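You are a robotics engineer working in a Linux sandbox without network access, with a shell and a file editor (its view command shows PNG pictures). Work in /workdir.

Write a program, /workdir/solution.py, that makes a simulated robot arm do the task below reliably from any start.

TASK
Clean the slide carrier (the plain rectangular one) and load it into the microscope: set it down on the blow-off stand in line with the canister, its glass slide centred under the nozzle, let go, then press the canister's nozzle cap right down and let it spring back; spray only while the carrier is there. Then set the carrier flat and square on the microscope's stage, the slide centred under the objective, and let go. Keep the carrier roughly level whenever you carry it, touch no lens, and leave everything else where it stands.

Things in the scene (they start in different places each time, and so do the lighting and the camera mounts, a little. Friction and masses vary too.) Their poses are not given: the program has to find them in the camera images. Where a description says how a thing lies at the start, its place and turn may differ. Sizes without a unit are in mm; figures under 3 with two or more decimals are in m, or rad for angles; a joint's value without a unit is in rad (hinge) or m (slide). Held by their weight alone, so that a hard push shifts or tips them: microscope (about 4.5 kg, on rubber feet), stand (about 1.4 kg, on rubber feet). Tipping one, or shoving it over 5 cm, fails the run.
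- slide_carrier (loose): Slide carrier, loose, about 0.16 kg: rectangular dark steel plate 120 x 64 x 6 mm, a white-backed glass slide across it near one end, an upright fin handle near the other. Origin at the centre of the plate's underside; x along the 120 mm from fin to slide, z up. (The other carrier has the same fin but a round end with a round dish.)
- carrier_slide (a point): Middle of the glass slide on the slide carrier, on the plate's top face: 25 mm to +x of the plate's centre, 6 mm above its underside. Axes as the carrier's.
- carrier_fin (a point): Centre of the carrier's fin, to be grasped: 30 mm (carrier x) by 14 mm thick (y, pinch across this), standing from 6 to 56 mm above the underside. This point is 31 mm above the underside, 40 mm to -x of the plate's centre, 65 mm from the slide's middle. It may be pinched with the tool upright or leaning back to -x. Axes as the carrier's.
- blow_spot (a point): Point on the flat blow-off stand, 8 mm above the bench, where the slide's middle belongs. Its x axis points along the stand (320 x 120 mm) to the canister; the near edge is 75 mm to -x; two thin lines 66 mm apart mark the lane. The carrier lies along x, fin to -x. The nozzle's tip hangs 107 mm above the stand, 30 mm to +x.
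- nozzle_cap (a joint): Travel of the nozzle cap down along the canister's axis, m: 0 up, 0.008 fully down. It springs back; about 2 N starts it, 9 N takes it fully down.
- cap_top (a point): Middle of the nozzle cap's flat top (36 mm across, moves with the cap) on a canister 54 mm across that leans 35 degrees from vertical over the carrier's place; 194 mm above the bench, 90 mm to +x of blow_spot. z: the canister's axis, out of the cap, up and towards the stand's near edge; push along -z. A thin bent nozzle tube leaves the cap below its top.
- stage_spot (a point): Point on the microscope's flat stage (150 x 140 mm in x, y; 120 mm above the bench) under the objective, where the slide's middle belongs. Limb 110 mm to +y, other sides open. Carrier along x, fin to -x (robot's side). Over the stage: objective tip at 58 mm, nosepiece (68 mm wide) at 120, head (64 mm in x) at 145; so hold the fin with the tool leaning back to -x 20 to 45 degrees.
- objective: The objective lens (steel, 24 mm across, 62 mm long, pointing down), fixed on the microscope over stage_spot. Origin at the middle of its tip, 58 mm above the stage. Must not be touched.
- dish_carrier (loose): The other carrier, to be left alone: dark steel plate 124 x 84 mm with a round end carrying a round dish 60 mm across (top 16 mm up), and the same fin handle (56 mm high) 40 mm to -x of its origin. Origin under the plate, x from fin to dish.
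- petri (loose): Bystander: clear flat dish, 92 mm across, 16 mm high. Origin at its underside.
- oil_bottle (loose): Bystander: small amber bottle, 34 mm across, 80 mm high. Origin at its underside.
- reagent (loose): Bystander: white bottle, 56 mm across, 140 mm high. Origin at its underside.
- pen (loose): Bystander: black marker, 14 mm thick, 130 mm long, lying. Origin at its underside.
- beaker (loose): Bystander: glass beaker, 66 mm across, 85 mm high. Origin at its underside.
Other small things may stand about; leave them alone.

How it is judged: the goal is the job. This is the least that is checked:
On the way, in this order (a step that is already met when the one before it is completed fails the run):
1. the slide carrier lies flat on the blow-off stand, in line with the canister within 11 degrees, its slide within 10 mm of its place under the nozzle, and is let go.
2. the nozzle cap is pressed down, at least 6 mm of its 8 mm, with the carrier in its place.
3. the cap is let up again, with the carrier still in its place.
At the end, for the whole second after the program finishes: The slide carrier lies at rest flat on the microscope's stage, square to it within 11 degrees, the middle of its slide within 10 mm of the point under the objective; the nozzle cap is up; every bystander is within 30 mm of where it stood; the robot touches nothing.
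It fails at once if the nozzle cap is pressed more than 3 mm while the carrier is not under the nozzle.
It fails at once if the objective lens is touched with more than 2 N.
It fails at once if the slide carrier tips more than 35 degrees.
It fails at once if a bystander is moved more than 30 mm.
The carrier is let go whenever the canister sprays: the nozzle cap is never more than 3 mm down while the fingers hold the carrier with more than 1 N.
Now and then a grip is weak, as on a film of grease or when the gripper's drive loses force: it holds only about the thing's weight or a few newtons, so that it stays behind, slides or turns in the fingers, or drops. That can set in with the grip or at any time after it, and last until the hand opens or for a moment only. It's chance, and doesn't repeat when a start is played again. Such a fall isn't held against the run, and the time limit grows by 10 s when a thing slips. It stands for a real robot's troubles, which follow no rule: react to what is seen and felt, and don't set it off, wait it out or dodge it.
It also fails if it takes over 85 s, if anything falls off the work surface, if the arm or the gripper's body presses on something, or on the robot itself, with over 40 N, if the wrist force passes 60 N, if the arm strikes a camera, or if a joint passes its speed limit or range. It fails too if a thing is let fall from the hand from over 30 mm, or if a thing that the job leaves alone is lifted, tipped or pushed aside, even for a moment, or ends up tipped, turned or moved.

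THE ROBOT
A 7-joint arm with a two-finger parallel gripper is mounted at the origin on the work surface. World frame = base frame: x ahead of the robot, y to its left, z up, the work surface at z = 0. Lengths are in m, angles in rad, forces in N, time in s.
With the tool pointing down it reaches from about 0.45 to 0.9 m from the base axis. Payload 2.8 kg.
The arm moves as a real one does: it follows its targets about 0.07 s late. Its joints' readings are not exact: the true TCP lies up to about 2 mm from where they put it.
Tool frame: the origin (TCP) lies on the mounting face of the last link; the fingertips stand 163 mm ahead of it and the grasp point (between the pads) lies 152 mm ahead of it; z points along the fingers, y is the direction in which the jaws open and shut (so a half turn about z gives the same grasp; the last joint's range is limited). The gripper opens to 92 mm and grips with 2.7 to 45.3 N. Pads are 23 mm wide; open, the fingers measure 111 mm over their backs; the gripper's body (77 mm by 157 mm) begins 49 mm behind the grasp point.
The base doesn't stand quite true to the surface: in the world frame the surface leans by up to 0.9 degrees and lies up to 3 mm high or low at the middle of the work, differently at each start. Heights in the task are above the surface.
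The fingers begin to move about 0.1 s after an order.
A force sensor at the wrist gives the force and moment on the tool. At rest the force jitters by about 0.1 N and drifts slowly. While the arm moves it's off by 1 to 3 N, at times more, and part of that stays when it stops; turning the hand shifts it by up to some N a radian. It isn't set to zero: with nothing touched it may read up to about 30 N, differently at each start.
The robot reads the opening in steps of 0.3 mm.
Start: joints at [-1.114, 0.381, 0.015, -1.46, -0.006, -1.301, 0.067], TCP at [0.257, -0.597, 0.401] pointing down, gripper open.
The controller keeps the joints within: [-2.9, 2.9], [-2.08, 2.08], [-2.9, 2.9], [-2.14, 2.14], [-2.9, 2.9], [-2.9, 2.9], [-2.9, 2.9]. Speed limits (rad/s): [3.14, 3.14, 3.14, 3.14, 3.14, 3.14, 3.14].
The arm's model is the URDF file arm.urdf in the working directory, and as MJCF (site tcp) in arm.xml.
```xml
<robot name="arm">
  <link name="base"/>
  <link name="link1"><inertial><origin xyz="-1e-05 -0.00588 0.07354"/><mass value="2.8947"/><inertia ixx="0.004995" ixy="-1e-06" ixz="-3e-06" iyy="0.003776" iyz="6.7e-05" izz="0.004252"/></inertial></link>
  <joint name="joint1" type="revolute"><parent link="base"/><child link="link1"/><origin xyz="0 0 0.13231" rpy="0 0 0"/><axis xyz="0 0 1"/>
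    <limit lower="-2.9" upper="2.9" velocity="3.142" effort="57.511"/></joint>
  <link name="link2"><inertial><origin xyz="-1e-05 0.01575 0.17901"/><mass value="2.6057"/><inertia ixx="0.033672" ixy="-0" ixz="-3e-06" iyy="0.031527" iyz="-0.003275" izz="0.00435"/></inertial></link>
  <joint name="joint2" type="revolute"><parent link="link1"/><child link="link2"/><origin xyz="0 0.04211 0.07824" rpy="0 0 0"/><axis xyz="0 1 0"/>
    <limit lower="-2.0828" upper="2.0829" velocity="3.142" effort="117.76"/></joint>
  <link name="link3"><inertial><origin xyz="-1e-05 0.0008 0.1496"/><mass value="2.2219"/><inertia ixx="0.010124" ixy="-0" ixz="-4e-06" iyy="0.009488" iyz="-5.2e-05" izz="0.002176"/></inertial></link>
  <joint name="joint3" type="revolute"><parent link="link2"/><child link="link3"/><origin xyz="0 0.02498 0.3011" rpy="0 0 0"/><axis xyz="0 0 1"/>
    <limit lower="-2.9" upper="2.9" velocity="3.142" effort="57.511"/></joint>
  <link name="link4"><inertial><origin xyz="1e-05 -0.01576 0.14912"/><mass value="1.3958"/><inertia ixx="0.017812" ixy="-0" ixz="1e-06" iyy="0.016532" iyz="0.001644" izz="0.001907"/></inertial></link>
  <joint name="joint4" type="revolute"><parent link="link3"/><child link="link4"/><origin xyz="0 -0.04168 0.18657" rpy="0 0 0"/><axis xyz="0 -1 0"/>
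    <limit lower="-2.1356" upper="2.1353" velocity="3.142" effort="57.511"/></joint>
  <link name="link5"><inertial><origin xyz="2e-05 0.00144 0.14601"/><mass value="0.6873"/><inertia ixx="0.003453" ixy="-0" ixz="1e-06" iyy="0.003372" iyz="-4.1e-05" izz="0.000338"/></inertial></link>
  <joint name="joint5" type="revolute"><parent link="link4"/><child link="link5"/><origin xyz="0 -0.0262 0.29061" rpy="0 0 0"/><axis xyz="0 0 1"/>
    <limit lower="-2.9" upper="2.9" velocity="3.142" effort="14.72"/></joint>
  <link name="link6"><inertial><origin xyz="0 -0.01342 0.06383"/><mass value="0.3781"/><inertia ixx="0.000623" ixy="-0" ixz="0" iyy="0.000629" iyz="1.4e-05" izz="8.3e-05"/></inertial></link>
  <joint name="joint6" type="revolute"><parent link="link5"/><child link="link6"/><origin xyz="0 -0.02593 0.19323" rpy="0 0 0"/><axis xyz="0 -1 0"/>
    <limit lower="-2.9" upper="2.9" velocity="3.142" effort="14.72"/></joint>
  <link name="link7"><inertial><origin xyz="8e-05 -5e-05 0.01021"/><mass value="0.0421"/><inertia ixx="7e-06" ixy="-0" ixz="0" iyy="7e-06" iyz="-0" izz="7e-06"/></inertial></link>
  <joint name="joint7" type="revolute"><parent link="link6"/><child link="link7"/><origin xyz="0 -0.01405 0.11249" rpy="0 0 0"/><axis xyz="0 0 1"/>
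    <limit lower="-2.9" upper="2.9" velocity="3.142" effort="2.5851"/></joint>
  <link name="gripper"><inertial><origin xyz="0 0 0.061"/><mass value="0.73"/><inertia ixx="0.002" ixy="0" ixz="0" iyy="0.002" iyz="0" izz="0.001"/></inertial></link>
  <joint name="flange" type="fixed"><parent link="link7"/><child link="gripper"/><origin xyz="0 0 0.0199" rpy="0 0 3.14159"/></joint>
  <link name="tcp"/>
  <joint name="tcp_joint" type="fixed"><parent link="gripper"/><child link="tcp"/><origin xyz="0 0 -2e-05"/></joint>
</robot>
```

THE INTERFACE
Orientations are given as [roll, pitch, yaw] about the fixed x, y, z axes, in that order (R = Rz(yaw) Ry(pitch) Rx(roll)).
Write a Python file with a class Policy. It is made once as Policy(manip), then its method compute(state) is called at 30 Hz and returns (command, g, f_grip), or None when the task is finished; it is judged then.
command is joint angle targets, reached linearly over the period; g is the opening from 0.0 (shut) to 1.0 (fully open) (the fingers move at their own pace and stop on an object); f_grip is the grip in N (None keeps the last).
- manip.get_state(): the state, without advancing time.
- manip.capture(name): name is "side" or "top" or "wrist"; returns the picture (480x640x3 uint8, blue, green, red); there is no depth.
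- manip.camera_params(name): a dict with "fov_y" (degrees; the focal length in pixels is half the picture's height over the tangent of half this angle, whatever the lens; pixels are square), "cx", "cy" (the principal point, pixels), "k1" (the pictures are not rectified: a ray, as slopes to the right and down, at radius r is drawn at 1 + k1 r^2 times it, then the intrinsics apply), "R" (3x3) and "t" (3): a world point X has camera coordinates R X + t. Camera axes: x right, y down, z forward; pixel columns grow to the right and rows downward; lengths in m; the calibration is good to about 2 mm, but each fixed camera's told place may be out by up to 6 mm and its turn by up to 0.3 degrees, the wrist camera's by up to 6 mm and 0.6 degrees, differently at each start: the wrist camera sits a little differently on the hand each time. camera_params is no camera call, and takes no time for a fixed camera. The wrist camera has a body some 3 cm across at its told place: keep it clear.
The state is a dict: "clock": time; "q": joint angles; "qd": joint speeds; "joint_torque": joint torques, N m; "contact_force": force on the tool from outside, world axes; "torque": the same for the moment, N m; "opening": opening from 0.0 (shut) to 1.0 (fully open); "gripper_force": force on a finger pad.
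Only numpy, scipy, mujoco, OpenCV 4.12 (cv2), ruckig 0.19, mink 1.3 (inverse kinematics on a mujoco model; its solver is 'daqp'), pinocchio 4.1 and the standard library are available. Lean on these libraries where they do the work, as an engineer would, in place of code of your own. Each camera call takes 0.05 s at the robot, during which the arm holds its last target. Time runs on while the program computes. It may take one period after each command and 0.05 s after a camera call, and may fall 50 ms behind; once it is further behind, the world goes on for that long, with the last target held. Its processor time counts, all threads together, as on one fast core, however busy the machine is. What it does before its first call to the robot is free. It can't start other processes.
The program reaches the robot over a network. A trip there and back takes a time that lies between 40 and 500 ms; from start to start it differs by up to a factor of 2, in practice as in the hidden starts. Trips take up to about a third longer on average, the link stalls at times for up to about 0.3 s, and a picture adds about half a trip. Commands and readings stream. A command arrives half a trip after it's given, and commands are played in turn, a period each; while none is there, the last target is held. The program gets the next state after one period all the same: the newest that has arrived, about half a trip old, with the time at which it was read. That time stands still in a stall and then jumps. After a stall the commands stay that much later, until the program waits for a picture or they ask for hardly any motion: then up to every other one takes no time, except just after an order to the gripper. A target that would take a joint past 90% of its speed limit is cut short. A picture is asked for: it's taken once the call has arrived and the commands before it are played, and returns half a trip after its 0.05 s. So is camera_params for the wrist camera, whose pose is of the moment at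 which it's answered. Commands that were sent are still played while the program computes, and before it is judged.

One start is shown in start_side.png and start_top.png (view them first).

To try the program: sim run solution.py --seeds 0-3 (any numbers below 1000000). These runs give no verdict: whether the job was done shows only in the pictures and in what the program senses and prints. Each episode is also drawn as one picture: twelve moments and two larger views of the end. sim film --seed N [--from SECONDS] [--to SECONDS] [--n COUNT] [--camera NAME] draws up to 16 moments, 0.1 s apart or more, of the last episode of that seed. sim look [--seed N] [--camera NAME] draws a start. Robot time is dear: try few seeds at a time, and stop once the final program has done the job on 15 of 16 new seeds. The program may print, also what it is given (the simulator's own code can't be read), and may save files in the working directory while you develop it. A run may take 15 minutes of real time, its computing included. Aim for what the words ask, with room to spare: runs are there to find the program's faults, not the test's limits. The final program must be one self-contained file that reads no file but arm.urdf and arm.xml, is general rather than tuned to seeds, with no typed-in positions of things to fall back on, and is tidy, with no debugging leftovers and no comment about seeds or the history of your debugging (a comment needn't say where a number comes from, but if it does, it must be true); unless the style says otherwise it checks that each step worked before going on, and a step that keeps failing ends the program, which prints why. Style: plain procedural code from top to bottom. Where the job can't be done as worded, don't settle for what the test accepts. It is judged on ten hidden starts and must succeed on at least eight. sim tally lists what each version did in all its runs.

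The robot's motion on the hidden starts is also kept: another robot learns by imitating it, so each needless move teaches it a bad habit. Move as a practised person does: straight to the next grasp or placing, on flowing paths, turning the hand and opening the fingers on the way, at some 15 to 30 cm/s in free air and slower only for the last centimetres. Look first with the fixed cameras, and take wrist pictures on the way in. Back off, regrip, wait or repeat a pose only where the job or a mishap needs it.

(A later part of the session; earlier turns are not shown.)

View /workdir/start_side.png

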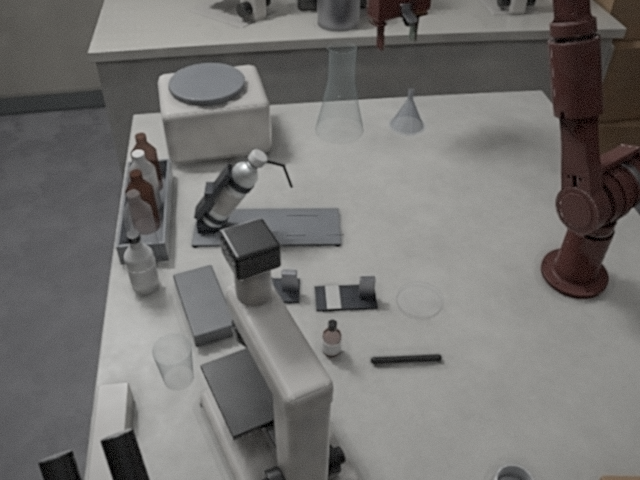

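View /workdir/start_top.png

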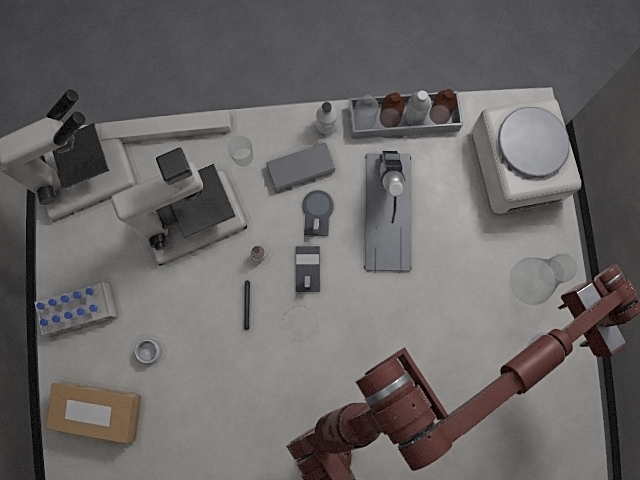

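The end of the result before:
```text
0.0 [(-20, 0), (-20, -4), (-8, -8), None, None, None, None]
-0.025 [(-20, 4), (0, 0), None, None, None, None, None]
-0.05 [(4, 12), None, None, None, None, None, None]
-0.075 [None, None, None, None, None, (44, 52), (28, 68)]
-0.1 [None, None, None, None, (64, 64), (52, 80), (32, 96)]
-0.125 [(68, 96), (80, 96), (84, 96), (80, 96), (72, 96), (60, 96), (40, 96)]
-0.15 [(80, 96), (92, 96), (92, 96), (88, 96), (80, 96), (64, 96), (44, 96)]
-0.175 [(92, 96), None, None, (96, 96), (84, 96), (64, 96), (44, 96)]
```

```bash
cd /workdir; python - <<'E'
s=open('solution.py').read()
a=s.index('def plan_loading');b=s.index('def fetch')
s=s[:a]+'''def plan_loading():
    """The hand's pose for setting the carrier on the stage; if possible, one that needs no regrip.
    Only where the arm has no other way is the carrier set a few degrees out of square."""
    for skew, most in ((0, 2.9), (0, 3.25), (2, 3.25), (4, 3.25)):
        spot, poses = where("scope") @ frame(rz=np.radians(skew)), []
        for hold in LOADING_HOLDS:
            for swing in np.linspace(NEAR_SWING, most, 7):
                rest = hand_at(spot, PINCH_FROM_SPOT, *hold, swing)
                if reachable(rest, 0.022) and way_off_stage(rest):
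                    poses.append(rest)
                    break
        if poses:
            return max(poses, key=lambda pose: reachable(at_carrier(pose[LEAN], pose[SPIN], NEAR_SWING)))
    raise Failure("the arm cannot reach the stage with the hand leaning back")


'''+s[b:]
s=s.replace('''    rest = hand_for(where("scope"), loading[SWING])
''','''    rest = hand_for(where("scope") @ frame(rz=skew), loading[SWING])
''').replace('''    way_in = way_off_stage(loading)[::-1]
''','''    way_in, skew = way_off_stage(loading)[::-1], loading[YAW] - heading(where("scope"))
''')
s=s.replace("yield from move([backed_off(robot.pose, 0.050)])","yield from move([least_swing(shifted(robot.pose, ahead=-0.012, up=0.030), 3.4)])")
s=s.replace("over = shifted(grasp, up=0.080)","over = shifted(grasp, up=0.100)").replace("0.75 * (over","0.8 * (over")
s=s.replace("frame(-0.015, 0, rz=turn) @ frame(0.025)","frame(-0.020, -0.005, rz=turn) @ frame(0.020)").replace("up=0.014","up=0.018")
open('solution.py','w').write(s)
E
python dev/mc.py 0 |grep -v 'done.*{}'& python dev/mc.py 100 >/tmp/o1 & python dev/mc.py 100 1 >/tmp/o2; wait; cat /tmp/o1 /tmp/o2
```

```text
7 [ 0.52  0.08 -0.1   0.48 -0.16  0.    0.54  0.24  0.05] done T=20.1 grasps=3 spin=0 v=1.8 a=17 {'h_body-m_stage': (3, 4.0)}
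mean [19.6167  2.5     0.375   1.7678 17.8487  1.    ] max [21.8667  3.      1.      1.9625 24.7395  1.    ]
{'c_plate-s_tube1': 17, 'h_cam-s_tube1': 13, 'h_cam-s_tube2': 13, 'h_body-m_head': 16, 'h_body-m_nose': 12, 'h_cam-m_cube': 16, 'h_cam-m_head': 14, 'h_fing-m_stage': 28, 'h_body-s_cap': 24, 'h_body-s_can': 28, 'h_fing-s_tube1': 26, 'h_body-m_stage': 3, 'c_plate-m_base': 22, 'h_fing-m_base': 29, 'h_fing-m_obj': 27}
2 [ 0.65  0.   -0.27  0.52 -0.23 -0.1   0.58  0.24  0.01] done T=18.9 grasps=2 spin=3 v=1.9 a=23 {'h_body-m_head': (-26, 18.4)}
67 [ 0.67  0.08 -0.36  0.51 -0.18 -0.14  0.58  0.25  0.37] done T=20.3 grasps=3 spin=0 v=1.8 a=16 {'h_body-m_stage': (8, 4.4)}
mean [19.6707  2.48    0.4     1.7555 18.2579  1.    ] max [22.1     3.      1.      1.9438 25.9683  1.    ]
{'c_plate-s_tube1': 17, 'h_cam-s_tube1': 10, 'h_cam-s_tube2': 10, 'h_body-m_head': -26, 'h_body-m_nose': 10, 'h_fing-m_stage': 28, 'h_cam-m_head': 14, 'h_cam-m_cube': 16, 'h_body-s_can': 10, 'h_body-s_cap': 17, 'h_fing-s_tube1': 23, 'h_body-m_stage': 8, 'h_fing-m_obj': 29, 'a_fore-m_cube': 29, 'h_body-s_tube1': 22, 'h_body-s_tube2': 22}
6 [ 0.67  0.12  0.22  0.51 -0.28 -0.12  0.44  0.29  0.44] stopped: the arm cannot reach [0.379 0.255 0.181] on its way T=17.5 grasps=2 spin=3 v=1.9 a=25 {}
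11 [ 0.7   0.09  0.41  0.41 -0.33 -0.25  0.5   0.23  0.25] stopped: the arm cannot reach [0.438 0.203 0.184] on its way T=17.8 grasps=2 spin=3 v=1.9 a=24 {}
34 [ 0.53  0.03 -0.65  0.43 -0.31 -0.14  0.52  0.24  0.47] done T=19.5 grasps=2 spin=3 v=1.9 a=25 {'h_body-m_stage': (8, 4.1)}
mean [19.5917  2.43    0.48    1.8086 19.6918  0.98  ] max [21.8333  3.      1.      1.9623 26.1624  1.    ]
{'c_plate-s_tube1': 16, 'h_cam-s_tube1': 10, 'h_cam-s_tube2': 10, 'h_fing-s_tube1': 26, 'h_body-m_nose': 10, 'h_cam-m_cube': 16, 'h_cam-m_head': 14, 'h_fing-m_stage': 28, 'h_body-m_head': 11, 'h_fing-m_obj': 27, 'h_body-m_stage': 8, 'a_fore-m_cube': 14, 'c_plate-m_base': 23, 'h_body-s_cap': 24, 'h_body-s_can': 25}
```

```bash
cd /workdir; python - <<'E'
s=open('solution.py').read()
s=s.replace("return q is not None and bool(np.all(np.abs(q) <= JOINT_LIMITS - margin))","return q is not None and q[5] < -0.2 and bool(np.all(np.abs(q) <= JOINT_LIMITS - margin))")
open('solution.py','w').write(s)
E
cat > dev/log_tail.py <<'E'

# ---- dev logging
import pickle as _pk, time as _tm
_LOG={'st':[],'pics':[],'params':{}}
class _Link:
    def __init__(s,m): s.m=m
    def get_state(s): return s.m.get_state()
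    def camera_params(s,c):
        p=s.m.camera_params(c);_LOG['params'][c]=p;return p
    def capture(s,c):
        im=s.m.capture(c);_LOG['pics'].append(dict(cam=c,im=im,st=s.m.get_state(),n=len(_LOG['st']),before={k:(v.copy() if hasattr(v,'copy') else v) for k,v in vars(scene).items()},pose=getattr(robot,'pose',None)));return im
_fit,_search=fit,search
def fit(view,things,*a):
    r=_fit(view,things,*a);_LOG['pics'][-1]['after']={k:(v.copy() if hasattr(v,'copy') else v) for k,v in vars(scene).items()};_LOG['pics'][-1]['things']=things
    print(f"  {robot.state['clock']:.2f} fit",view.camera,{k:round(float(v),2) for k,v in r.items()},*([np.round(scene.x[PARTS['carrier']]*1000,1)] if scene.hold is not None else []));return r
_P=Policy
class Policy(_P):
    def __init__(s,m): super().__init__(_Link(m))
    def compute(s,st):
        t=_tm.process_time()
        try: r=super().compute(st)
        except Exception:
            import traceback;print(traceback.format_exc());r=None
        _LOG['st'].append((st,r,getattr(robot,'pose',None),_tm.process_time()-t,scene.hold is not None))
        if r is None:
            print('  bench',np.round(scene.x[PARTS['bench']]*1000,1),'wrist',np.round(scene.x[PARTS['wrist']]*1000,1),'pose',np.round(robot.pose,2))
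            _pk.dump(_LOG,open('/workdir/data/last.pkl','wb'))
        return r
E
cat > dev/run.sh <<'E'
#!/bin/bash
cd /workdir; cat solution.py dev/log_tail.py $EXTRA > dev/logged.py
for s in "$@"; do rm -f data/last.pkl; sim run dev/logged.py --seeds $s; mv data/last.pkl data/r$s.pkl; done
E
chmod +x dev/run.sh
cat > dev/show.py <<'E'
import sys;sys.path.insert(0,'/workdir')
from t1 import *
def view_of(p,key='after'):
    vars(S.scene).update(p.get(key,p['before']))
    g=cv2.cvtColor(p['im'],6).astype(np.float32)
    return S.SimpleNamespace(camera=p['cam'],grey=np.log(cv2.GaussianBlur(g,(0,0),.9)+20),tool=S.forward(p['st']['q']),opening=p['st']['opening'])
if __name__=='__main__':
    ims=[]
    for s in sys.argv[1:]:
        L=pickle.load(open(f'data/r{s}.pkl','rb'))
        for p in L['pics'][2:]: ims.append(draw(view_of(p),p['im'],p.get('things',['carrier']),1.5))
    while len(ims)%2: ims.append(ims[0]*0)
    cv2.imwrite('pics/a.png',np.vstack([np.hstack(ims[i:i+2]) for i in range(0,len(ims),2)]))
E
time dev/run.sh 4; python dev/show.py 4; ls pics
```

View /workdir/pics/a.png

```text
seed 4: ran (26.6 s, 1.43 s of it while the program computed)
  peaks (forces smoothed over 0.04 s; joint_speed as a share of its limit): {'wrist_N': 14.26, 'joint_speed': 0.42}
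  printed:
      0.18 fit wrist {'fingers': 0.95}
      0.31 fit top {'stand': 0.95, 'scope': 0.93, 'carrier': 0.98}
      5.21 fit wrist {'carrier': 1.0}
      9.09 fit wrist {'carrier': 0.93, 'stand': 0.9} [-0.1 -0.3  1.3 -1.1 20.9  1.3]
      10.82 fit wrist {'carrier': 0.66, 'stand': 0.81}
    carrier on the stand: 1.3 mm and 0.6 degrees off
      22.18 fit wrist {'carrier': 0.81, 'scope': 0.7} [ 1.3 -0.3 -0.5 -0.9 11.9  1.1]
      24.68 fit wrist {'carrier': 0.46, 'scope': 1.0}
    carrier on the scope: 4.2 mm and 0.0 degrees off
    done
      bench [ 0.  -0.   3.  -3.   8.4 -0. ] wrist [ 0.8 -2.3  7.5  2.1 -5.6 -6.1] pose [ 0.52  0.31  0.19 -0.02  0.58  0.    1.85]
seed 4 drawn, picture: /workdir/pics/film_25_4.png
1 run
a.png
b.png
film_25_4.png
look_1.png
look_2.png
m_side0.png
m_side1.png
m_top0.png
m_top1.png

real	0m38.070s
user	0m0.045s
sys	0m0.010s
```

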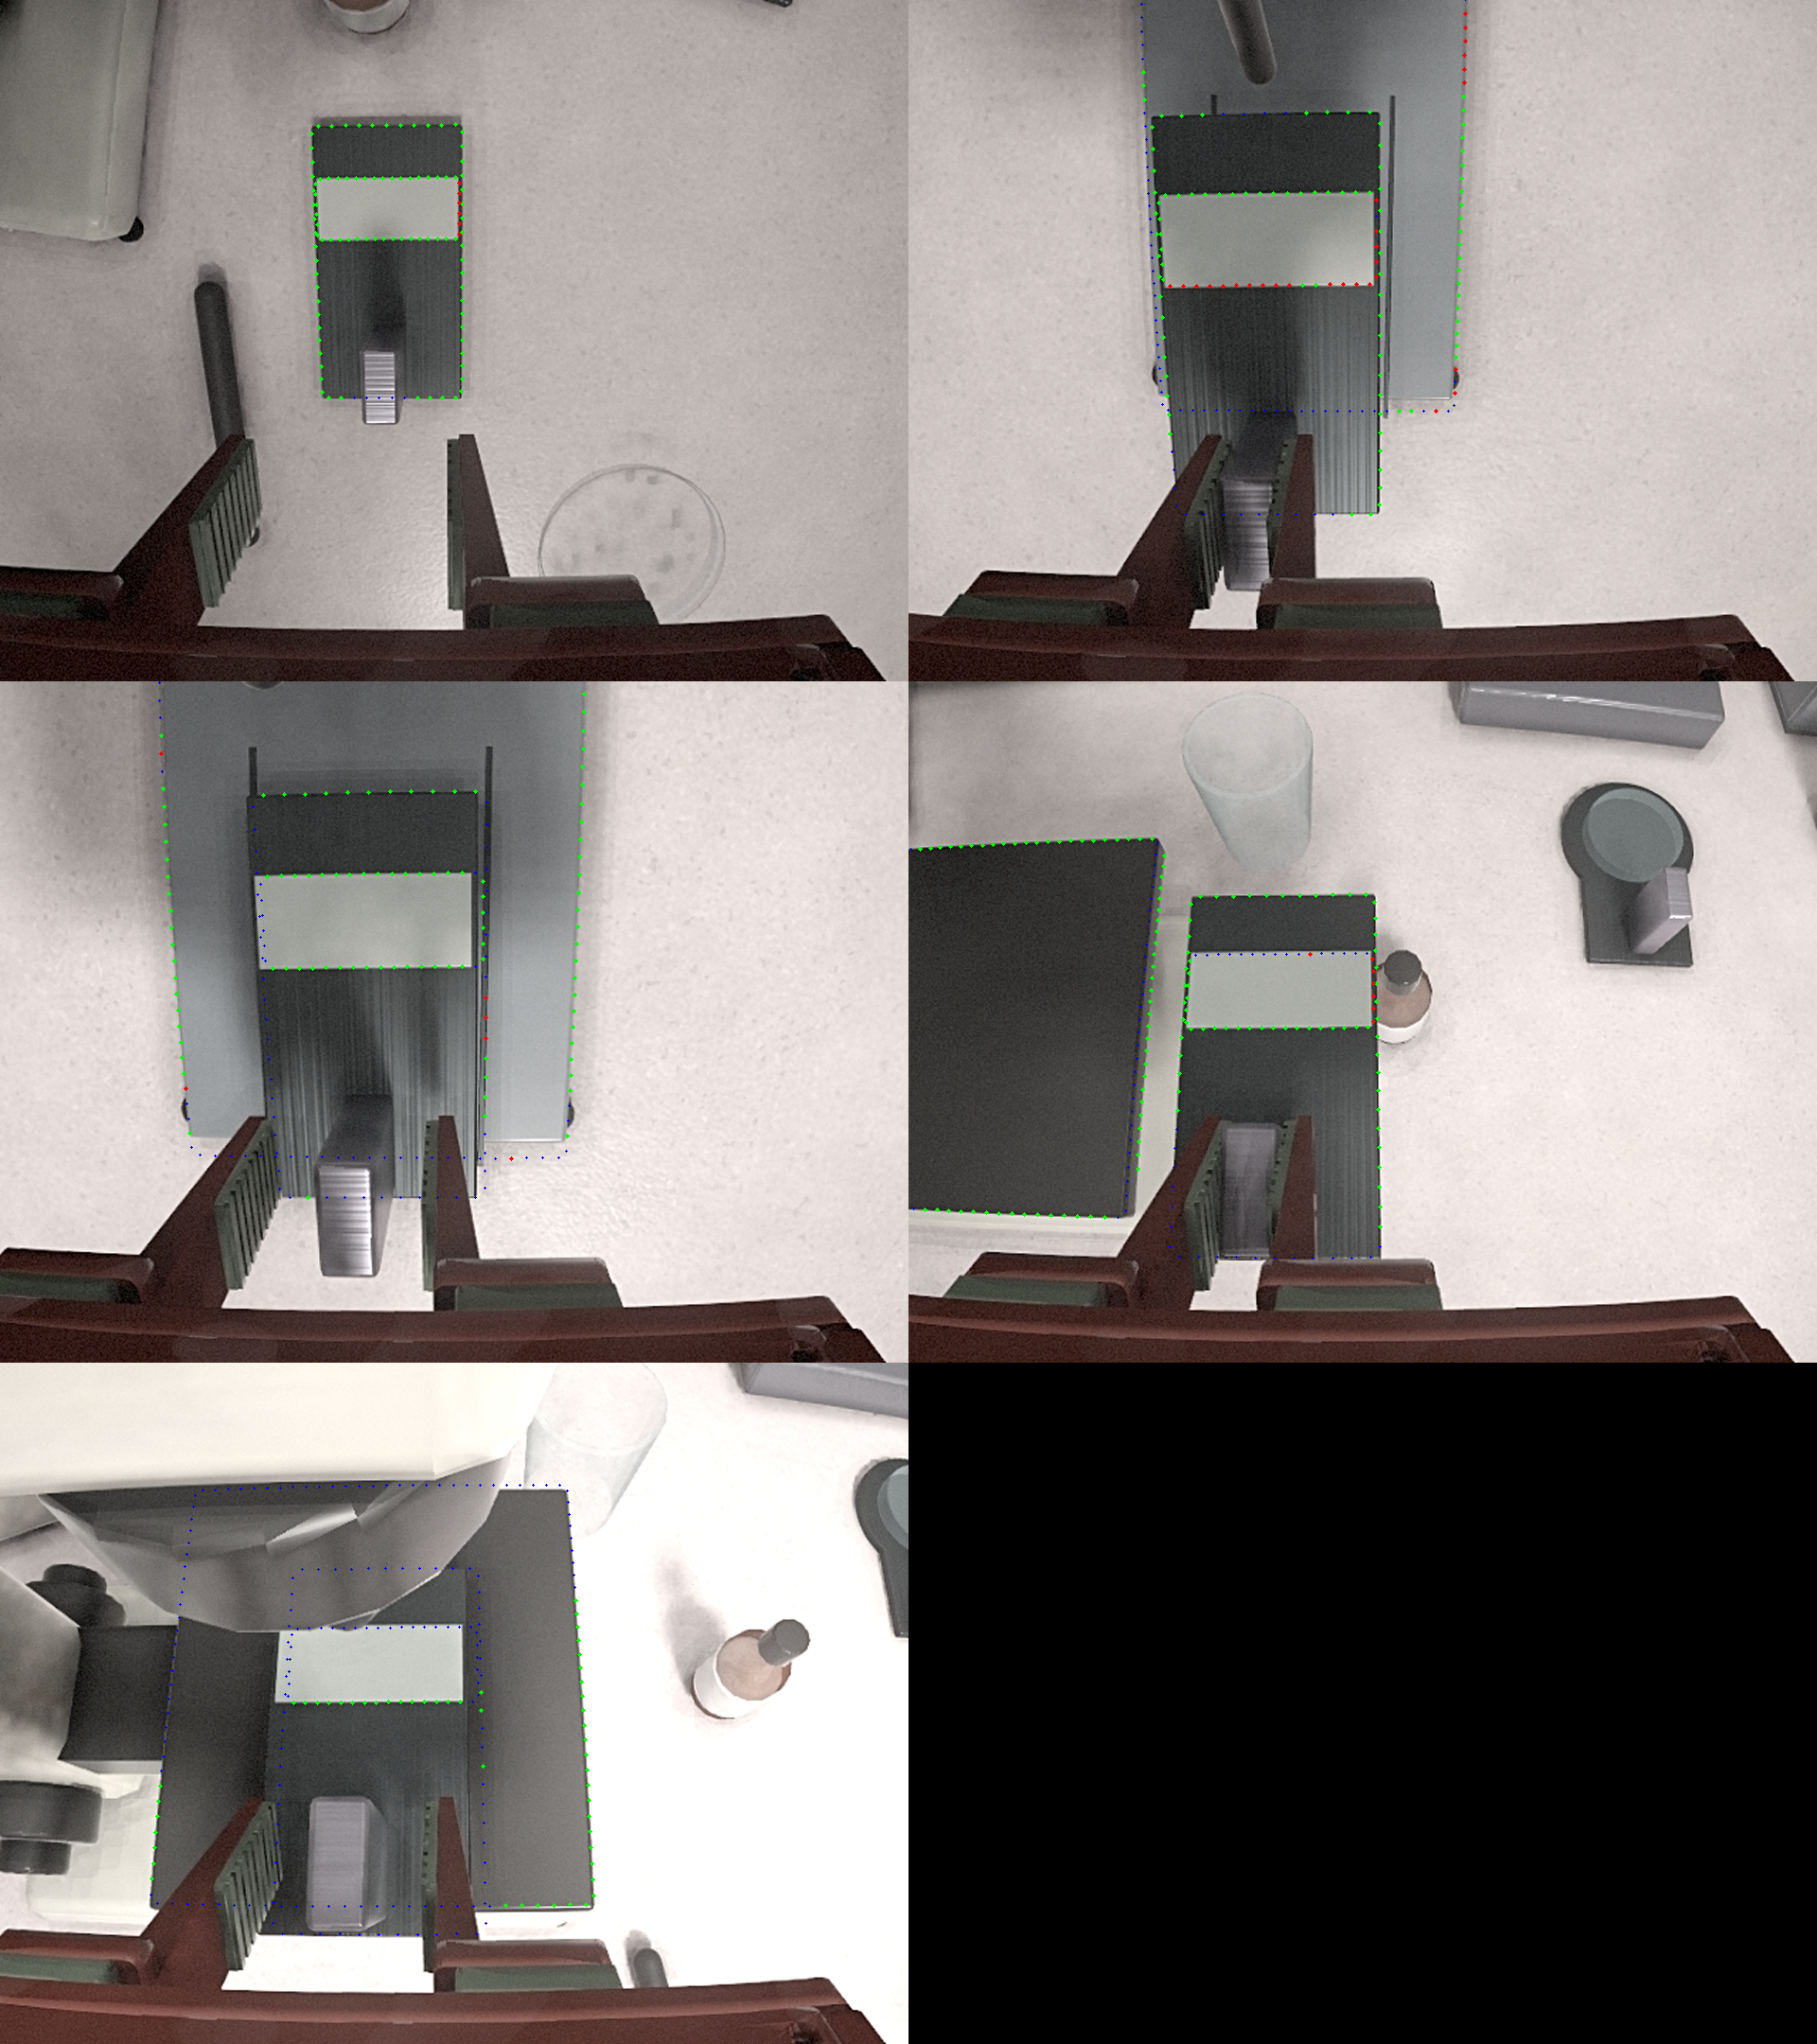

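View /workdir/pics/film_25_4.png

```bash
cd /workdir; cat > dev/tr.py <<'E'
import sys;sys.path.insert(0,'/workdir')
from u import *
import solution as S
def plot(series,t,H=210,W=1800):
    out=[]
    for name,Y in series:
        Y=np.array(Y,float).reshape(len(t),-1);im=np.full((H,W,3),255,np.uint8);lo,hi=Y.min(),Y.max()+1e-9
        for s in range(int(t[-1])+1):
            c=int(s/t[-1]*(W-1));cv2.line(im,(c,0),(c,H),(225,225,225));cv2.putText(im,str(s),(c,H-3),0,.4,(0,0,0))
        for k,y in enumerate(Y.T):
            cv2.polylines(im,[np.c_[t/t[-1]*(W-1),(H-15)-(y-lo)/(hi-lo)*(H-30)].astype(np.int32)],False,[(0,0,255),(0,150,0),(255,0,0),(0,0,0),(200,0,200),(0,160,220),(160,160,0)][k])
        cv2.putText(im,f'{name} [{lo:.3f},{hi:.3f}]',(5,12),0,.5,(0,0,0));out.append(im)
    return np.vstack(out)
if __name__=='__main__':
    L=pickle.load(open(f'data/r{sys.argv[1]}.pkl','rb'));st=[s[0] for s in L['st']];t=np.array([s['clock'] for s in st])
    T=[S.forward(s['q']) for s in st];P=np.array([S.apply(x,[0,0,.152]) for x in T]);F=np.array([s['contact_force'] for s in st]);Mo=np.array([s['torque'] for s in st])
    v=np.linalg.norm(np.gradient(P,axis=0),axis=1)/np.maximum(np.gradient(t),1/30)
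    cv2.imwrite('pics/b.png',plot([('P',P),('v',v),('F',F-F[0]),('M',Mo-Mo[0]),('open',[[s['opening'],s['gripper_force']/30] for s in st]),('q',[s['q'] for s in st])],t))
    print('cpu',[(round(t[i],1),round(s[3],2)) for i,s in enumerate(L['st']) if s[3]>.025])
    for a,b in zip(sys.argv[2::2],sys.argv[3::2]):
        for i in np.where((t>float(a))&(t<float(b)))[0]: print(f'{t[i]:.3f}',(P[i]*1000).round(1),(L['st'][i][2][:3]*1000).round(1),(F[i]-F[0]).round(1),(Mo[i]-Mo[0]).round(3),round(st[i]['opening']*92,1),round(st[i]['gripper_force'],1))
E
python dev/tr.py 4 9.9 11 12.3 14.2 23.7 24.7
```

View /workdir/pics/b.png

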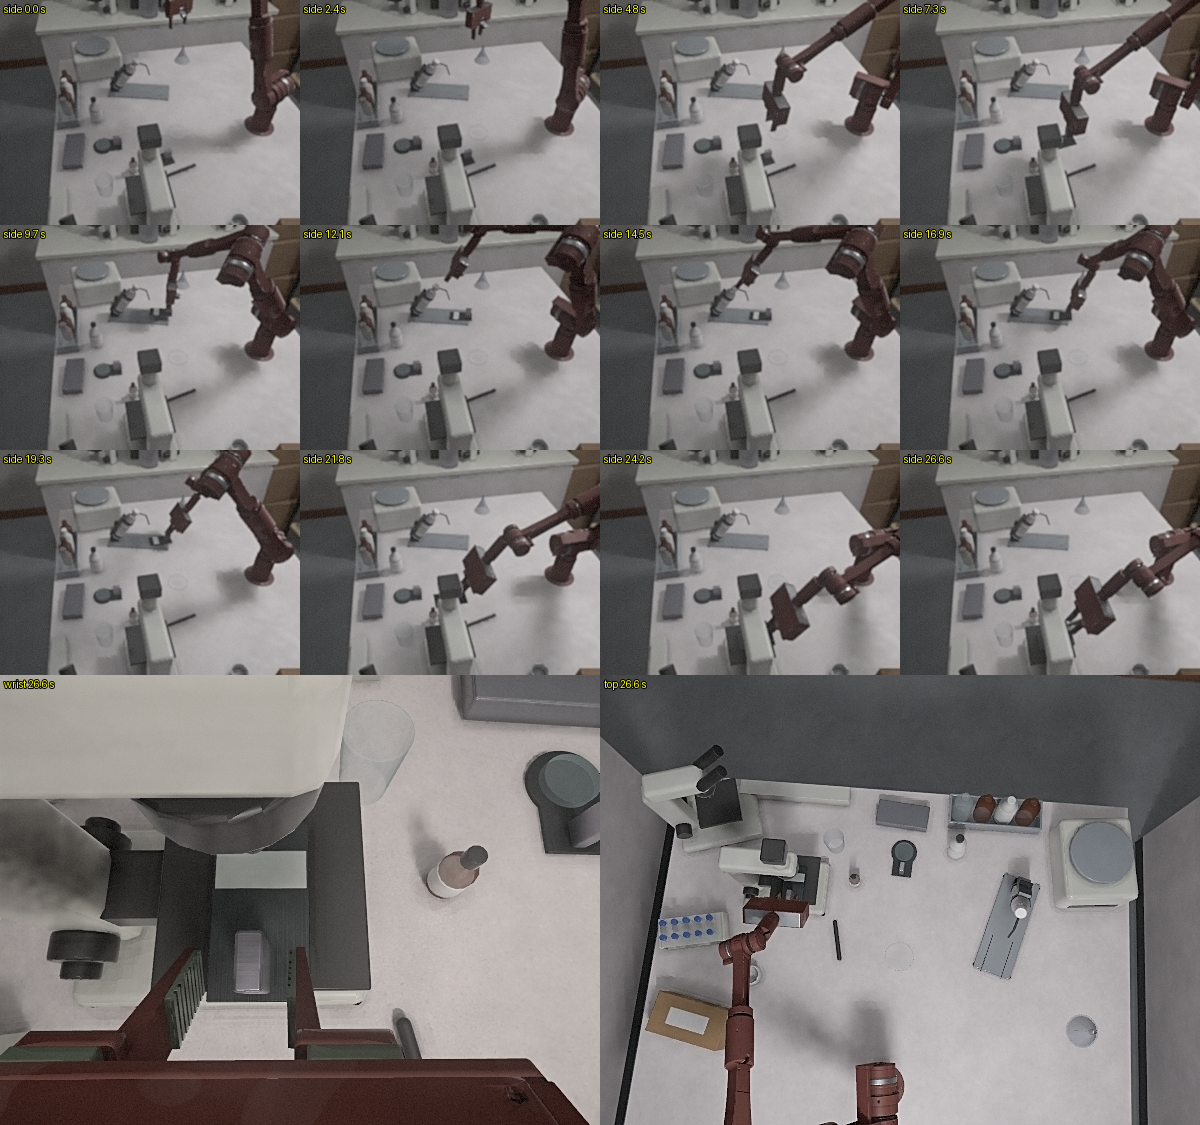

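```text
cpu [(np.float64(0.0), 1.28), (np.float64(4.9), 0.04), (np.float64(9.0), 0.1), (np.float64(10.7), 0.06), (np.float64(19.1), 0.07), (np.float64(22.0), 0.13), (np.float64(24.5), 0.07)]
9.933 [ 370.4 -315.7   64.8] [ 371.7 -314.2   60.1] [ 0.8 -1.1 -1.8] [ 0.021  0.119 -0.064] 14.0 30.0
9.967 [ 370.6 -315.5   63.1] [ 371.7 -314.2   59.8] [ 0.5 -1.2 -1.9] [ 0.042  0.083 -0.066] 14.0 30.0
9.992 [ 370.7 -315.4   62. ] [ 371.7 -314.3   59.4] [ 0.5 -0.4 -1.5] [ 0.043  0.087 -0.06 ] 14.0 30.0
10.033 [ 370.8 -315.3   60.9] [ 371.7 -314.3   59.1] [ 0.1 -0.5 -2.4] [ 0.042  0.106 -0.065] 14.0 30.0
10.058 [ 370.9 -315.2   60.5] [ 371.7 -314.3   58.8] [ 0.2 -0.2 -2.2] [ 0.047  0.109 -0.063] 14.0 30.0
10.100 [ 371.1 -315.1   60.1] [ 371.7 -314.3   58.4] [ 0.4  0.  -2. ] [ 0.042  0.097 -0.066] 14.0 30.0
10.133 [ 371.3 -315.    59.8] [ 371.7 -314.3   58.1] [ 0.5 -0.3 -1.7] [ 0.038  0.096 -0.062] 14.0 30.0
10.167 [ 371.4 -314.9   59.5] [ 371.7 -314.3   57.8] [ 0.6 -0.3 -1.6] [ 0.04   0.099 -0.062] 14.0 30.0
10.200 [ 371.5 -314.8   59.2] [ 371.7 -314.3   57.4] [ 0.6  0.3 -1.5] [ 0.037  0.103 -0.057] 14.0 30.0
10.233 [ 371.6 -314.7   58.9] [ 371.7 -314.3   57.1] [ 0.6  0.5 -1.8] [ 0.037  0.094 -0.065] 14.0 30.0
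10.267 [ 371.6 -314.6   58.5] [ 371.7 -314.3   56.8] [ 0.5  0.  -1.9] [ 0.044  0.1   -0.062] 14.0 30.0
10.300 [ 371.7 -314.5   58.2] [ 371.7 -314.3   56.4] [ 0.4 -0.1 -1.9] [ 0.039  0.099 -0.064] 14.0 30.0
10.333 [ 371.7 -314.5   57.9] [ 371.7 -314.3   56.1] [-0.3 -0.1 -0.3] [ 0.006  0.02  -0.072] 14.0 30.0
10.350 [ 371.8 -314.6   57.9] [ 371.7 -314.3   55.8] [0.3 0.4 0.3] [-0.012  0.014 -0.072] 14.0 30.0
10.400 [ 371.9 -314.9   57.8] [ 371.7 -314.3   55.8] [-0.1  1.   3.5] [ 0.01   0.028 -0.042] 14.0 30.0
10.433 [ 372.  -315.    57.7] [ 371.7 -314.3   55.8] [-0.3  0.7  5. ] [-0.008  0.038 -0.048] 14.0 30.0
10.467 [ 372.1 -315.1   57.7] [ 371.7 -314.3   55.8] [-0.4  0.7  7. ] [-0.016  0.097 -0.059] 14.0 30.0
10.492 [ 372.1 -315.2   57.6] [ 371.7 -314.3   55.8] [-0.4  0.7  8.4] [ 0.028  0.1   -0.052] 14.0 30.0
10.533 [ 372.1 -315.1   57.6] [ 371.7 -314.3   55.8] [-0.6  0.8  8.8] [ 0.008  0.078 -0.071] 14.0 30.0
10.567 [ 372.1 -315.1   57.6] [ 371.7 -314.3   55.8] [-0.2  0.7  8.2] [-0.049  0.058 -0.071] 14.0 30.0
10.600 [ 372.8 -314.8   56.9] [ 371.7 -314.3   55.8] [ 1.5 -0.8 -1.1] [ 0.018 -0.042 -0.06 ] 16.8 0.0
10.633 [ 372.7 -314.    56.4] [ 371.7 -314.3   55.8] [ 0.5 -0.4 -0.8] [ 0.037 -0.001 -0.056] 22.5 0.0
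10.658 [ 372.7 -313.8   56.1] [ 371.7 -314.3   55.8] [ 0.5 -0.   0.1] [ 0.062  0.038 -0.062] 28.0 0.0
10.700 [ 372.6 -313.7   55.9] [ 371.7 -314.3   55.8] [0.7 0.  0.1] [ 0.057  0.036 -0.065] 35.2 0.0
10.875 [ 372.1 -314.    55.7] [ 371.7 -314.4   56.1] [ 0.5 -0.3 -0.1] [ 0.023  0.033 -0.055] 40.4 0.0
10.908 [ 372.  -314.1   55.7] [ 371.7 -314.4   56.8] [ 0.5 -0.2  0.1] [ 0.026  0.036 -0.06 ] 40.4 0.0
10.942 [ 371.9 -314.2   55.7] [ 371.8 -314.4   58.1] [ 0.8 -0.   0.1] [ 0.029  0.034 -0.063] 40.4 0.0
10.958 [ 371.9 -314.3   55.7] [ 371.9 -314.4   60.3] [ 0.8 -0.1  0.2] [ 0.041  0.033 -0.057] 40.4 0.0
12.400 [ 505.6 -352.4  221.1] [ 509.7 -354.3  212.2] [ 1.3 -1.1 -0.1] [ 0.12   0.318 -0.094] 0.5 0.0
12.433 [ 506.3 -352.9  219. ] [ 509.9 -354.4  212. ] [ 0.4 -0.6 -1.1] [ 0.124  0.337 -0.095] 0.5 0.0
12.475 [ 506.5 -353.9  217.7] [ 510.1 -354.5  211.7] [ 0.2 -0.4  0.5] [ 0.107  0.335 -0.109] 0.5 0.0
12.508 [ 506.7 -354.8  216.6] [ 510.3 -354.5  211.4] [ 0.6 -1.   0.6] [ 0.1    0.313 -0.103] 0.5 0.0
12.542 [ 507.2 -355.1  215.2] [ 510.5 -354.6  211.1] [ 0.3 -1.  -0.3] [ 0.111  0.361 -0.11 ] 0.5 0.0
12.567 [ 507.8 -355.   214.2] [ 510.7 -354.6  210.9] [ 0.5 -0.4  0. ] [ 0.102  0.319 -0.105] 0.5 0.0
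12.608 [ 508.4 -354.9  213. ] [ 510.9 -354.7  210.6] [ 0.5  0.4 -0.4] [ 0.132  0.344 -0.1  ] 0.5 0.0
12.642 [ 508.7 -354.9  212.4] [ 511.  -354.7  210.3] [0.3 0.  0.3] [ 0.116  0.325 -0.1  ] 0.5 0.0
12.667 [ 508.9 -354.9  212.1] [ 511.2 -354.8  210.1] [0.5 0.2 0.2] [ 0.116  0.342 -0.103] 0.5 0.0
12.692 [ 509.  -354.9  211.8] [ 511.4 -354.8  209.8] [0.6 0.  0.3] [ 0.113  0.329 -0.097] 0.5 0.0
12.742 [ 509.4 -354.9  211.2] [ 511.6 -354.9  209.5] [-0.  -0.1  0.1] [ 0.118  0.333 -0.104] 0.5 0.0
12.775 [ 509.6 -355.   210.9] [ 511.8 -354.9  209.2] [ 0.4 -0.2  0.1] [ 0.102  0.332 -0.102] 0.5 0.0
12.808 [ 509.9 -355.   210.6] [ 512. -355.  209.] [ 0.6 -0.4  0.4] [ 0.109  0.34  -0.097] 0.5 0.0
12.842 [ 510.3 -355.   210.4] [ 512.1 -355.   208.7] [ 0.5 -0.3  0.2] [ 0.111  0.328 -0.1  ] 0.5 0.0
12.875 [ 510.6 -355.   210.1] [ 512.3 -355.1  208.4] [ 0.5 -0.2  0.3] [ 0.116  0.338 -0.097] 0.5 0.0
12.892 [ 510.7 -355.   210. ] [ 512.5 -355.2  208.2] [0.5 0.  0. ] [ 0.115  0.329 -0.102] 0.5 0.0
12.942 [ 511.1 -355.   209.6] [ 512.7 -355.2  207.9] [-0.  -0.5 -0. ] [ 0.111  0.338 -0.102] 0.5 0.0
12.967 [ 511.3 -355.1  209.4] [ 512.9 -355.3  207.6] [ 0.3 -0.1  0.6] [ 0.106  0.338 -0.103] 0.5 0.0
13.008 [ 511.6 -355.1  209. ] [ 513.1 -355.3  207.3] [ 0.5 -0.1  0.5] [ 0.11   0.341 -0.1  ] 0.5 0.0
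13.042 [ 511.8 -355.1  208.8] [ 513.3 -355.4  207.1] [ 0.5 -0.3  0.2] [ 0.101  0.338 -0.101] 0.5 0.0
13.067 [ 512.  -355.1  208.6] [ 513.4 -355.4  206.8] [ 0.3 -0.2  0.2] [ 0.122  0.339 -0.091] 0.5 0.0
13.108 [ 512.3 -355.2  208.2] [ 513.6 -355.5  206.5] [ 0.4 -0.  -0.2] [ 0.116  0.333 -0.101] 0.5 0.0
13.142 [ 512.5 -355.2  208. ] [ 513.8 -355.5  206.2] [0.4 0.1 0.1] [ 0.115  0.335 -0.1  ] 0.5 0.0
13.175 [ 512.7 -355.3  207.7] [ 514.  -355.6  206. ] [ 0.5 -0.1 -0.3] [ 0.113  0.333 -0.093] 0.5 0.0
13.208 [ 512.9 -355.3  207.4] [ 514.2 -355.6  205.7] [0.7 0.3 0.1] [ 0.118  0.33  -0.096] 0.5 0.0
13.242 [ 513.1 -355.4  207.1] [ 514.4 -355.7  205.4] [0.2 0.2 0.2] [ 0.11   0.335 -0.096] 0.5 0.0
13.275 [ 513.3 -355.4  206.9] [ 514.5 -355.7  205.2] [0.3 0.2 0.3] [ 0.121  0.332 -0.106] 0.5 0.0
13.308 [ 513.5 -355.5  206.6] [ 514.7 -355.8  204.9] [0.2 0.4 0.6] [ 0.118  0.327 -0.105] 0.5 0.0
13.342 [ 513.7 -355.5  206.3] [ 514.9 -355.8  204.6] [-0.2  0.3  0.6] [ 0.118  0.323 -0.093] 0.5 0.0
13.375 [ 513.9 -355.6  206. ] [ 515.1 -355.9  204.3] [0.1 0.3 0.5] [ 0.121  0.326 -0.091] 0.5 0.0
13.408 [ 514.1 -355.6  205.8] [ 515.3 -356.   204.1] [0.5 0.2 0.3] [ 0.111  0.328 -0.105] 0.5 0.0
13.433 [ 514.2 -355.7  205.6] [ 515.5 -356.   203.8] [0.5 0.6 0.1] [ 0.123  0.332 -0.097] 0.5 0.0
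13.475 [ 514.5 -355.7  205.2] [ 515.6 -356.1  203.5] [0.6 0.  0.3] [ 0.113  0.336 -0.1  ] 0.5 0.0
13.508 [ 514.6 -355.8  205. ] [ 515.8 -356.1  203.2] [-0.6  0.8  1.5] [ 0.214  0.369 -0.035] 0.5 0.9
13.542 [ 514.7 -355.9  204.8] [ 516.  -356.2  203. ] [-0.5  1.   1.3] [ 0.218  0.372 -0.034] 0.5 1.0
13.575 [ 514.9 -355.9  204.6] [ 516.2 -356.2  202.7] [-1.1  1.1  1.4] [ 0.217  0.377 -0.03 ] 0.5 1.1
13.608 [ 515.  -356.   204.4] [ 516.4 -356.3  202.4] [-1.   1.2  1.7] [ 0.23   0.376 -0.034] 0.5 1.2
13.642 [ 515.2 -356.   204.1] [ 516.6 -356.3  202.1] [-1.4  1.7  2.1] [ 0.26   0.392 -0.026] 0.5 1.4
13.675 [ 515.4 -356.1  203.8] [ 516.7 -356.4  201.9] [-1.7  1.9  2.5] [ 0.264  0.392 -0.013] 0.5 1.5
13.708 [ 515.5 -356.1  203.6] [ 516.9 -356.4  201.6] [-1.7  1.8  2.6] [0.287 0.409 0.001] 0.5 1.6
13.742 [ 515.7 -356.2  203.3] [ 517.1 -356.5  201.3] [-1.7  1.5  2.7] [ 0.296  0.409 -0.004] 0.5 1.8
13.775 [ 515.9 -356.2  203. ] [ 517.3 -356.5  201.1] [-2.2  1.8  2.7] [ 0.3    0.42  -0.001] 0.5 1.9
13.808 [ 516.1 -356.3  202.8] [ 517.5 -356.6  200.8] [-2.   1.6  2.9] [0.315 0.423 0.018] 0.5 2.1
13.833 [ 516.2 -356.3  202.6] [ 517.7 -356.7  200.5] [-2.   2.   3.4] [0.331 0.424 0.022] 0.5 2.2
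13.875 [ 516.4 -356.4  202.2] [ 517.8 -356.7  200.2] [-2.3  2.1  3.2] [0.341 0.449 0.025] 0.5 2.4
13.908 [ 516.6 -356.4  202. ] [ 518.  -356.8  200. ] [-2.7  2.2  3.5] [0.362 0.442 0.031] 0.5 2.5
13.942 [ 516.8 -356.5  201.7] [ 518.2 -356.8  199.7] [-2.7  2.1  3.9] [0.373 0.459 0.037] 0.5 2.7
13.975 [ 517.  -356.6  201.4] [ 518.4 -356.9  199.4] [-3.   3.   4.5] [0.384 0.461 0.046] 0.5 2.8
14.008 [ 517.1 -356.6  201.1] [ 518.6 -356.9  199.1] [-3.2  2.9  4.8] [0.398 0.469 0.053] 0.5 2.9
14.033 [ 517.3 -356.7  200.9] [ 518.8 -357.   198.9] [-3.3  2.7  4.8] [0.399 0.475 0.062] 0.5 3.1
14.075 [ 517.5 -356.7  200.6] [ 518.9 -357.   198.6] [-3.   3.2  4.7] [0.431 0.483 0.069] 0.5 3.2
14.108 [ 517.7 -356.8  200.3] [ 519.1 -357.1  198.3] [-3.3  3.2  4.8] [0.433 0.49  0.075] 0.5 3.4
14.133 [ 517.8 -356.8  200.1] [ 519.3 -357.1  198.1] [-3.7  3.3  5.5] [0.446 0.503 0.074] 0.5 3.5
14.175 [ 518.  -356.9  199.8] [ 519.5 -357.2  197.8] [-3.6  3.3  5.5] [0.458 0.502 0.086] 0.5 3.7
23.733 [531.1 310.7 172.2] [530.8 309.3 169.6] [ 0.6 -0.6 -1.2] [ 0.021  0.547 -0.09 ] 14.0 30.0
23.767 [531.2 310.7 172. ] [530.8 309.3 169.3] [ 0.7 -0.3 -1.5] [ 0.032  0.529 -0.088] 14.0 30.0
23.800 [531.2 310.5 171.6] [530.8 309.3 168.9] [ 0.5 -0.6 -1.1] [ 0.026  0.542 -0.09 ] 14.0 30.0
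23.833 [531.2 310.4 171.2] [530.9 309.4 168.6] [ 0.8 -0.5 -1.1] [ 0.022  0.543 -0.094] 14.0 30.0
23.867 [531.2 310.2 170.7] [530.9 309.4 168.3] [ 0.7 -0.4 -1.6] [ 0.025  0.544 -0.088] 14.0 30.0
23.900 [531.2 310.1 170.3] [531.  309.4 167.9] [ 0.9 -0.3 -1.9] [ 0.028  0.54  -0.084] 14.0 30.0
23.925 [531.2 310.  169.9] [531.  309.4 167.6] [ 0.5 -0.5 -1.9] [ 0.03   0.549 -0.09 ] 14.0 30.0
23.967 [531.1 309.9 169.4] [531.  309.4 167.3] [ 0.5 -0.3 -1.9] [ 0.028  0.554 -0.093] 14.0 30.0
24.000 [531.1 309.8 169. ] [531.1 309.5 167. ] [ 0.4 -0.2 -1.6] [ 0.025  0.555 -0.093] 14.0 30.0
24.025 [531.1 309.7 168.7] [531.1 309.5 166.6] [ 0.8  0.3 -1.5] [ 0.031  0.543 -0.089] 14.0 30.0
24.067 [531.2 309.7 168.2] [531.1 309.5 166.3] [ 1.  -0.2 -1.3] [ 0.025  0.549 -0.091] 14.0 30.0
24.100 [531.2 309.6 167.8] [531.2 309.5 166. ] [ 0.5 -0.3 -1.3] [ 0.033  0.491 -0.091] 14.0 30.0
24.117 [531.3 309.6 167.7] [531.2 309.5 165.6] [ 0.1 -0.5 -0.5] [ 0.038  0.4   -0.098] 14.0 30.0
24.167 [531.6 309.7 167.7] [531.3 309.5 165.3] [ 0.1 -0.2  0.6] [ 0.07   0.368 -0.097] 14.0 30.0
24.200 [531.9 309.7 167.6] [531.3 309.6 165. ] [-0.1 -0.4  1.5] [ 0.095  0.332 -0.095] 14.0 30.0
24.225 [532.  309.8 167.6] [531.3 309.6 165. ] [-0.4 -0.3  2.6] [ 0.108  0.297 -0.083] 14.0 30.0
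24.267 [532.3 309.8 167.6] [531.3 309.6 165. ] [-0.7 -0.6  3.6] [ 0.116  0.234 -0.082] 14.0 30.0
24.300 [532.5 309.9 167.5] [531.3 309.6 165. ] [-0.8 -0.4  5.2] [ 0.122  0.178 -0.088] 14.0 30.0
24.333 [532.7 309.9 167.5] [531.3 309.6 165. ] [-1.1 -0.1  6.3] [ 0.122  0.122 -0.091] 14.0 30.0
24.358 [532.8 309.9 167.5] [531.3 309.6 165. ] [-0.8 -0.3  6.5] [ 0.128  0.107 -0.091] 14.0 30.0
24.400 [532.9 309.9 167.5] [531.3 309.6 165. ] [-1.1 -0.2  6.9] [ 0.119  0.118 -0.088] 14.0 30.0
24.433 [532.4 309.8 166.6] [531.3 309.6 165. ] [ 1.  -0.5 -0.8] [ 0.025  0.358 -0.087] 16.8 0.0
24.450 [532.1 309.7 166. ] [531.3 309.6 165. ] [ 0.6 -0.3 -1. ] [ 0.003  0.369 -0.095] 19.4 0.0
24.500 [531.6 309.8 165.3] [531.3 309.6 165. ] [ 0.7  0.1 -0.4] [ 0.031  0.341 -0.085] 29.8 0.0
24.533 [531.5 309.8 165.1] [531.3 309.6 165. ] [ 0.3 -0.2 -0.1] [ 0.031  0.33  -0.088] 35.2 0.0
```

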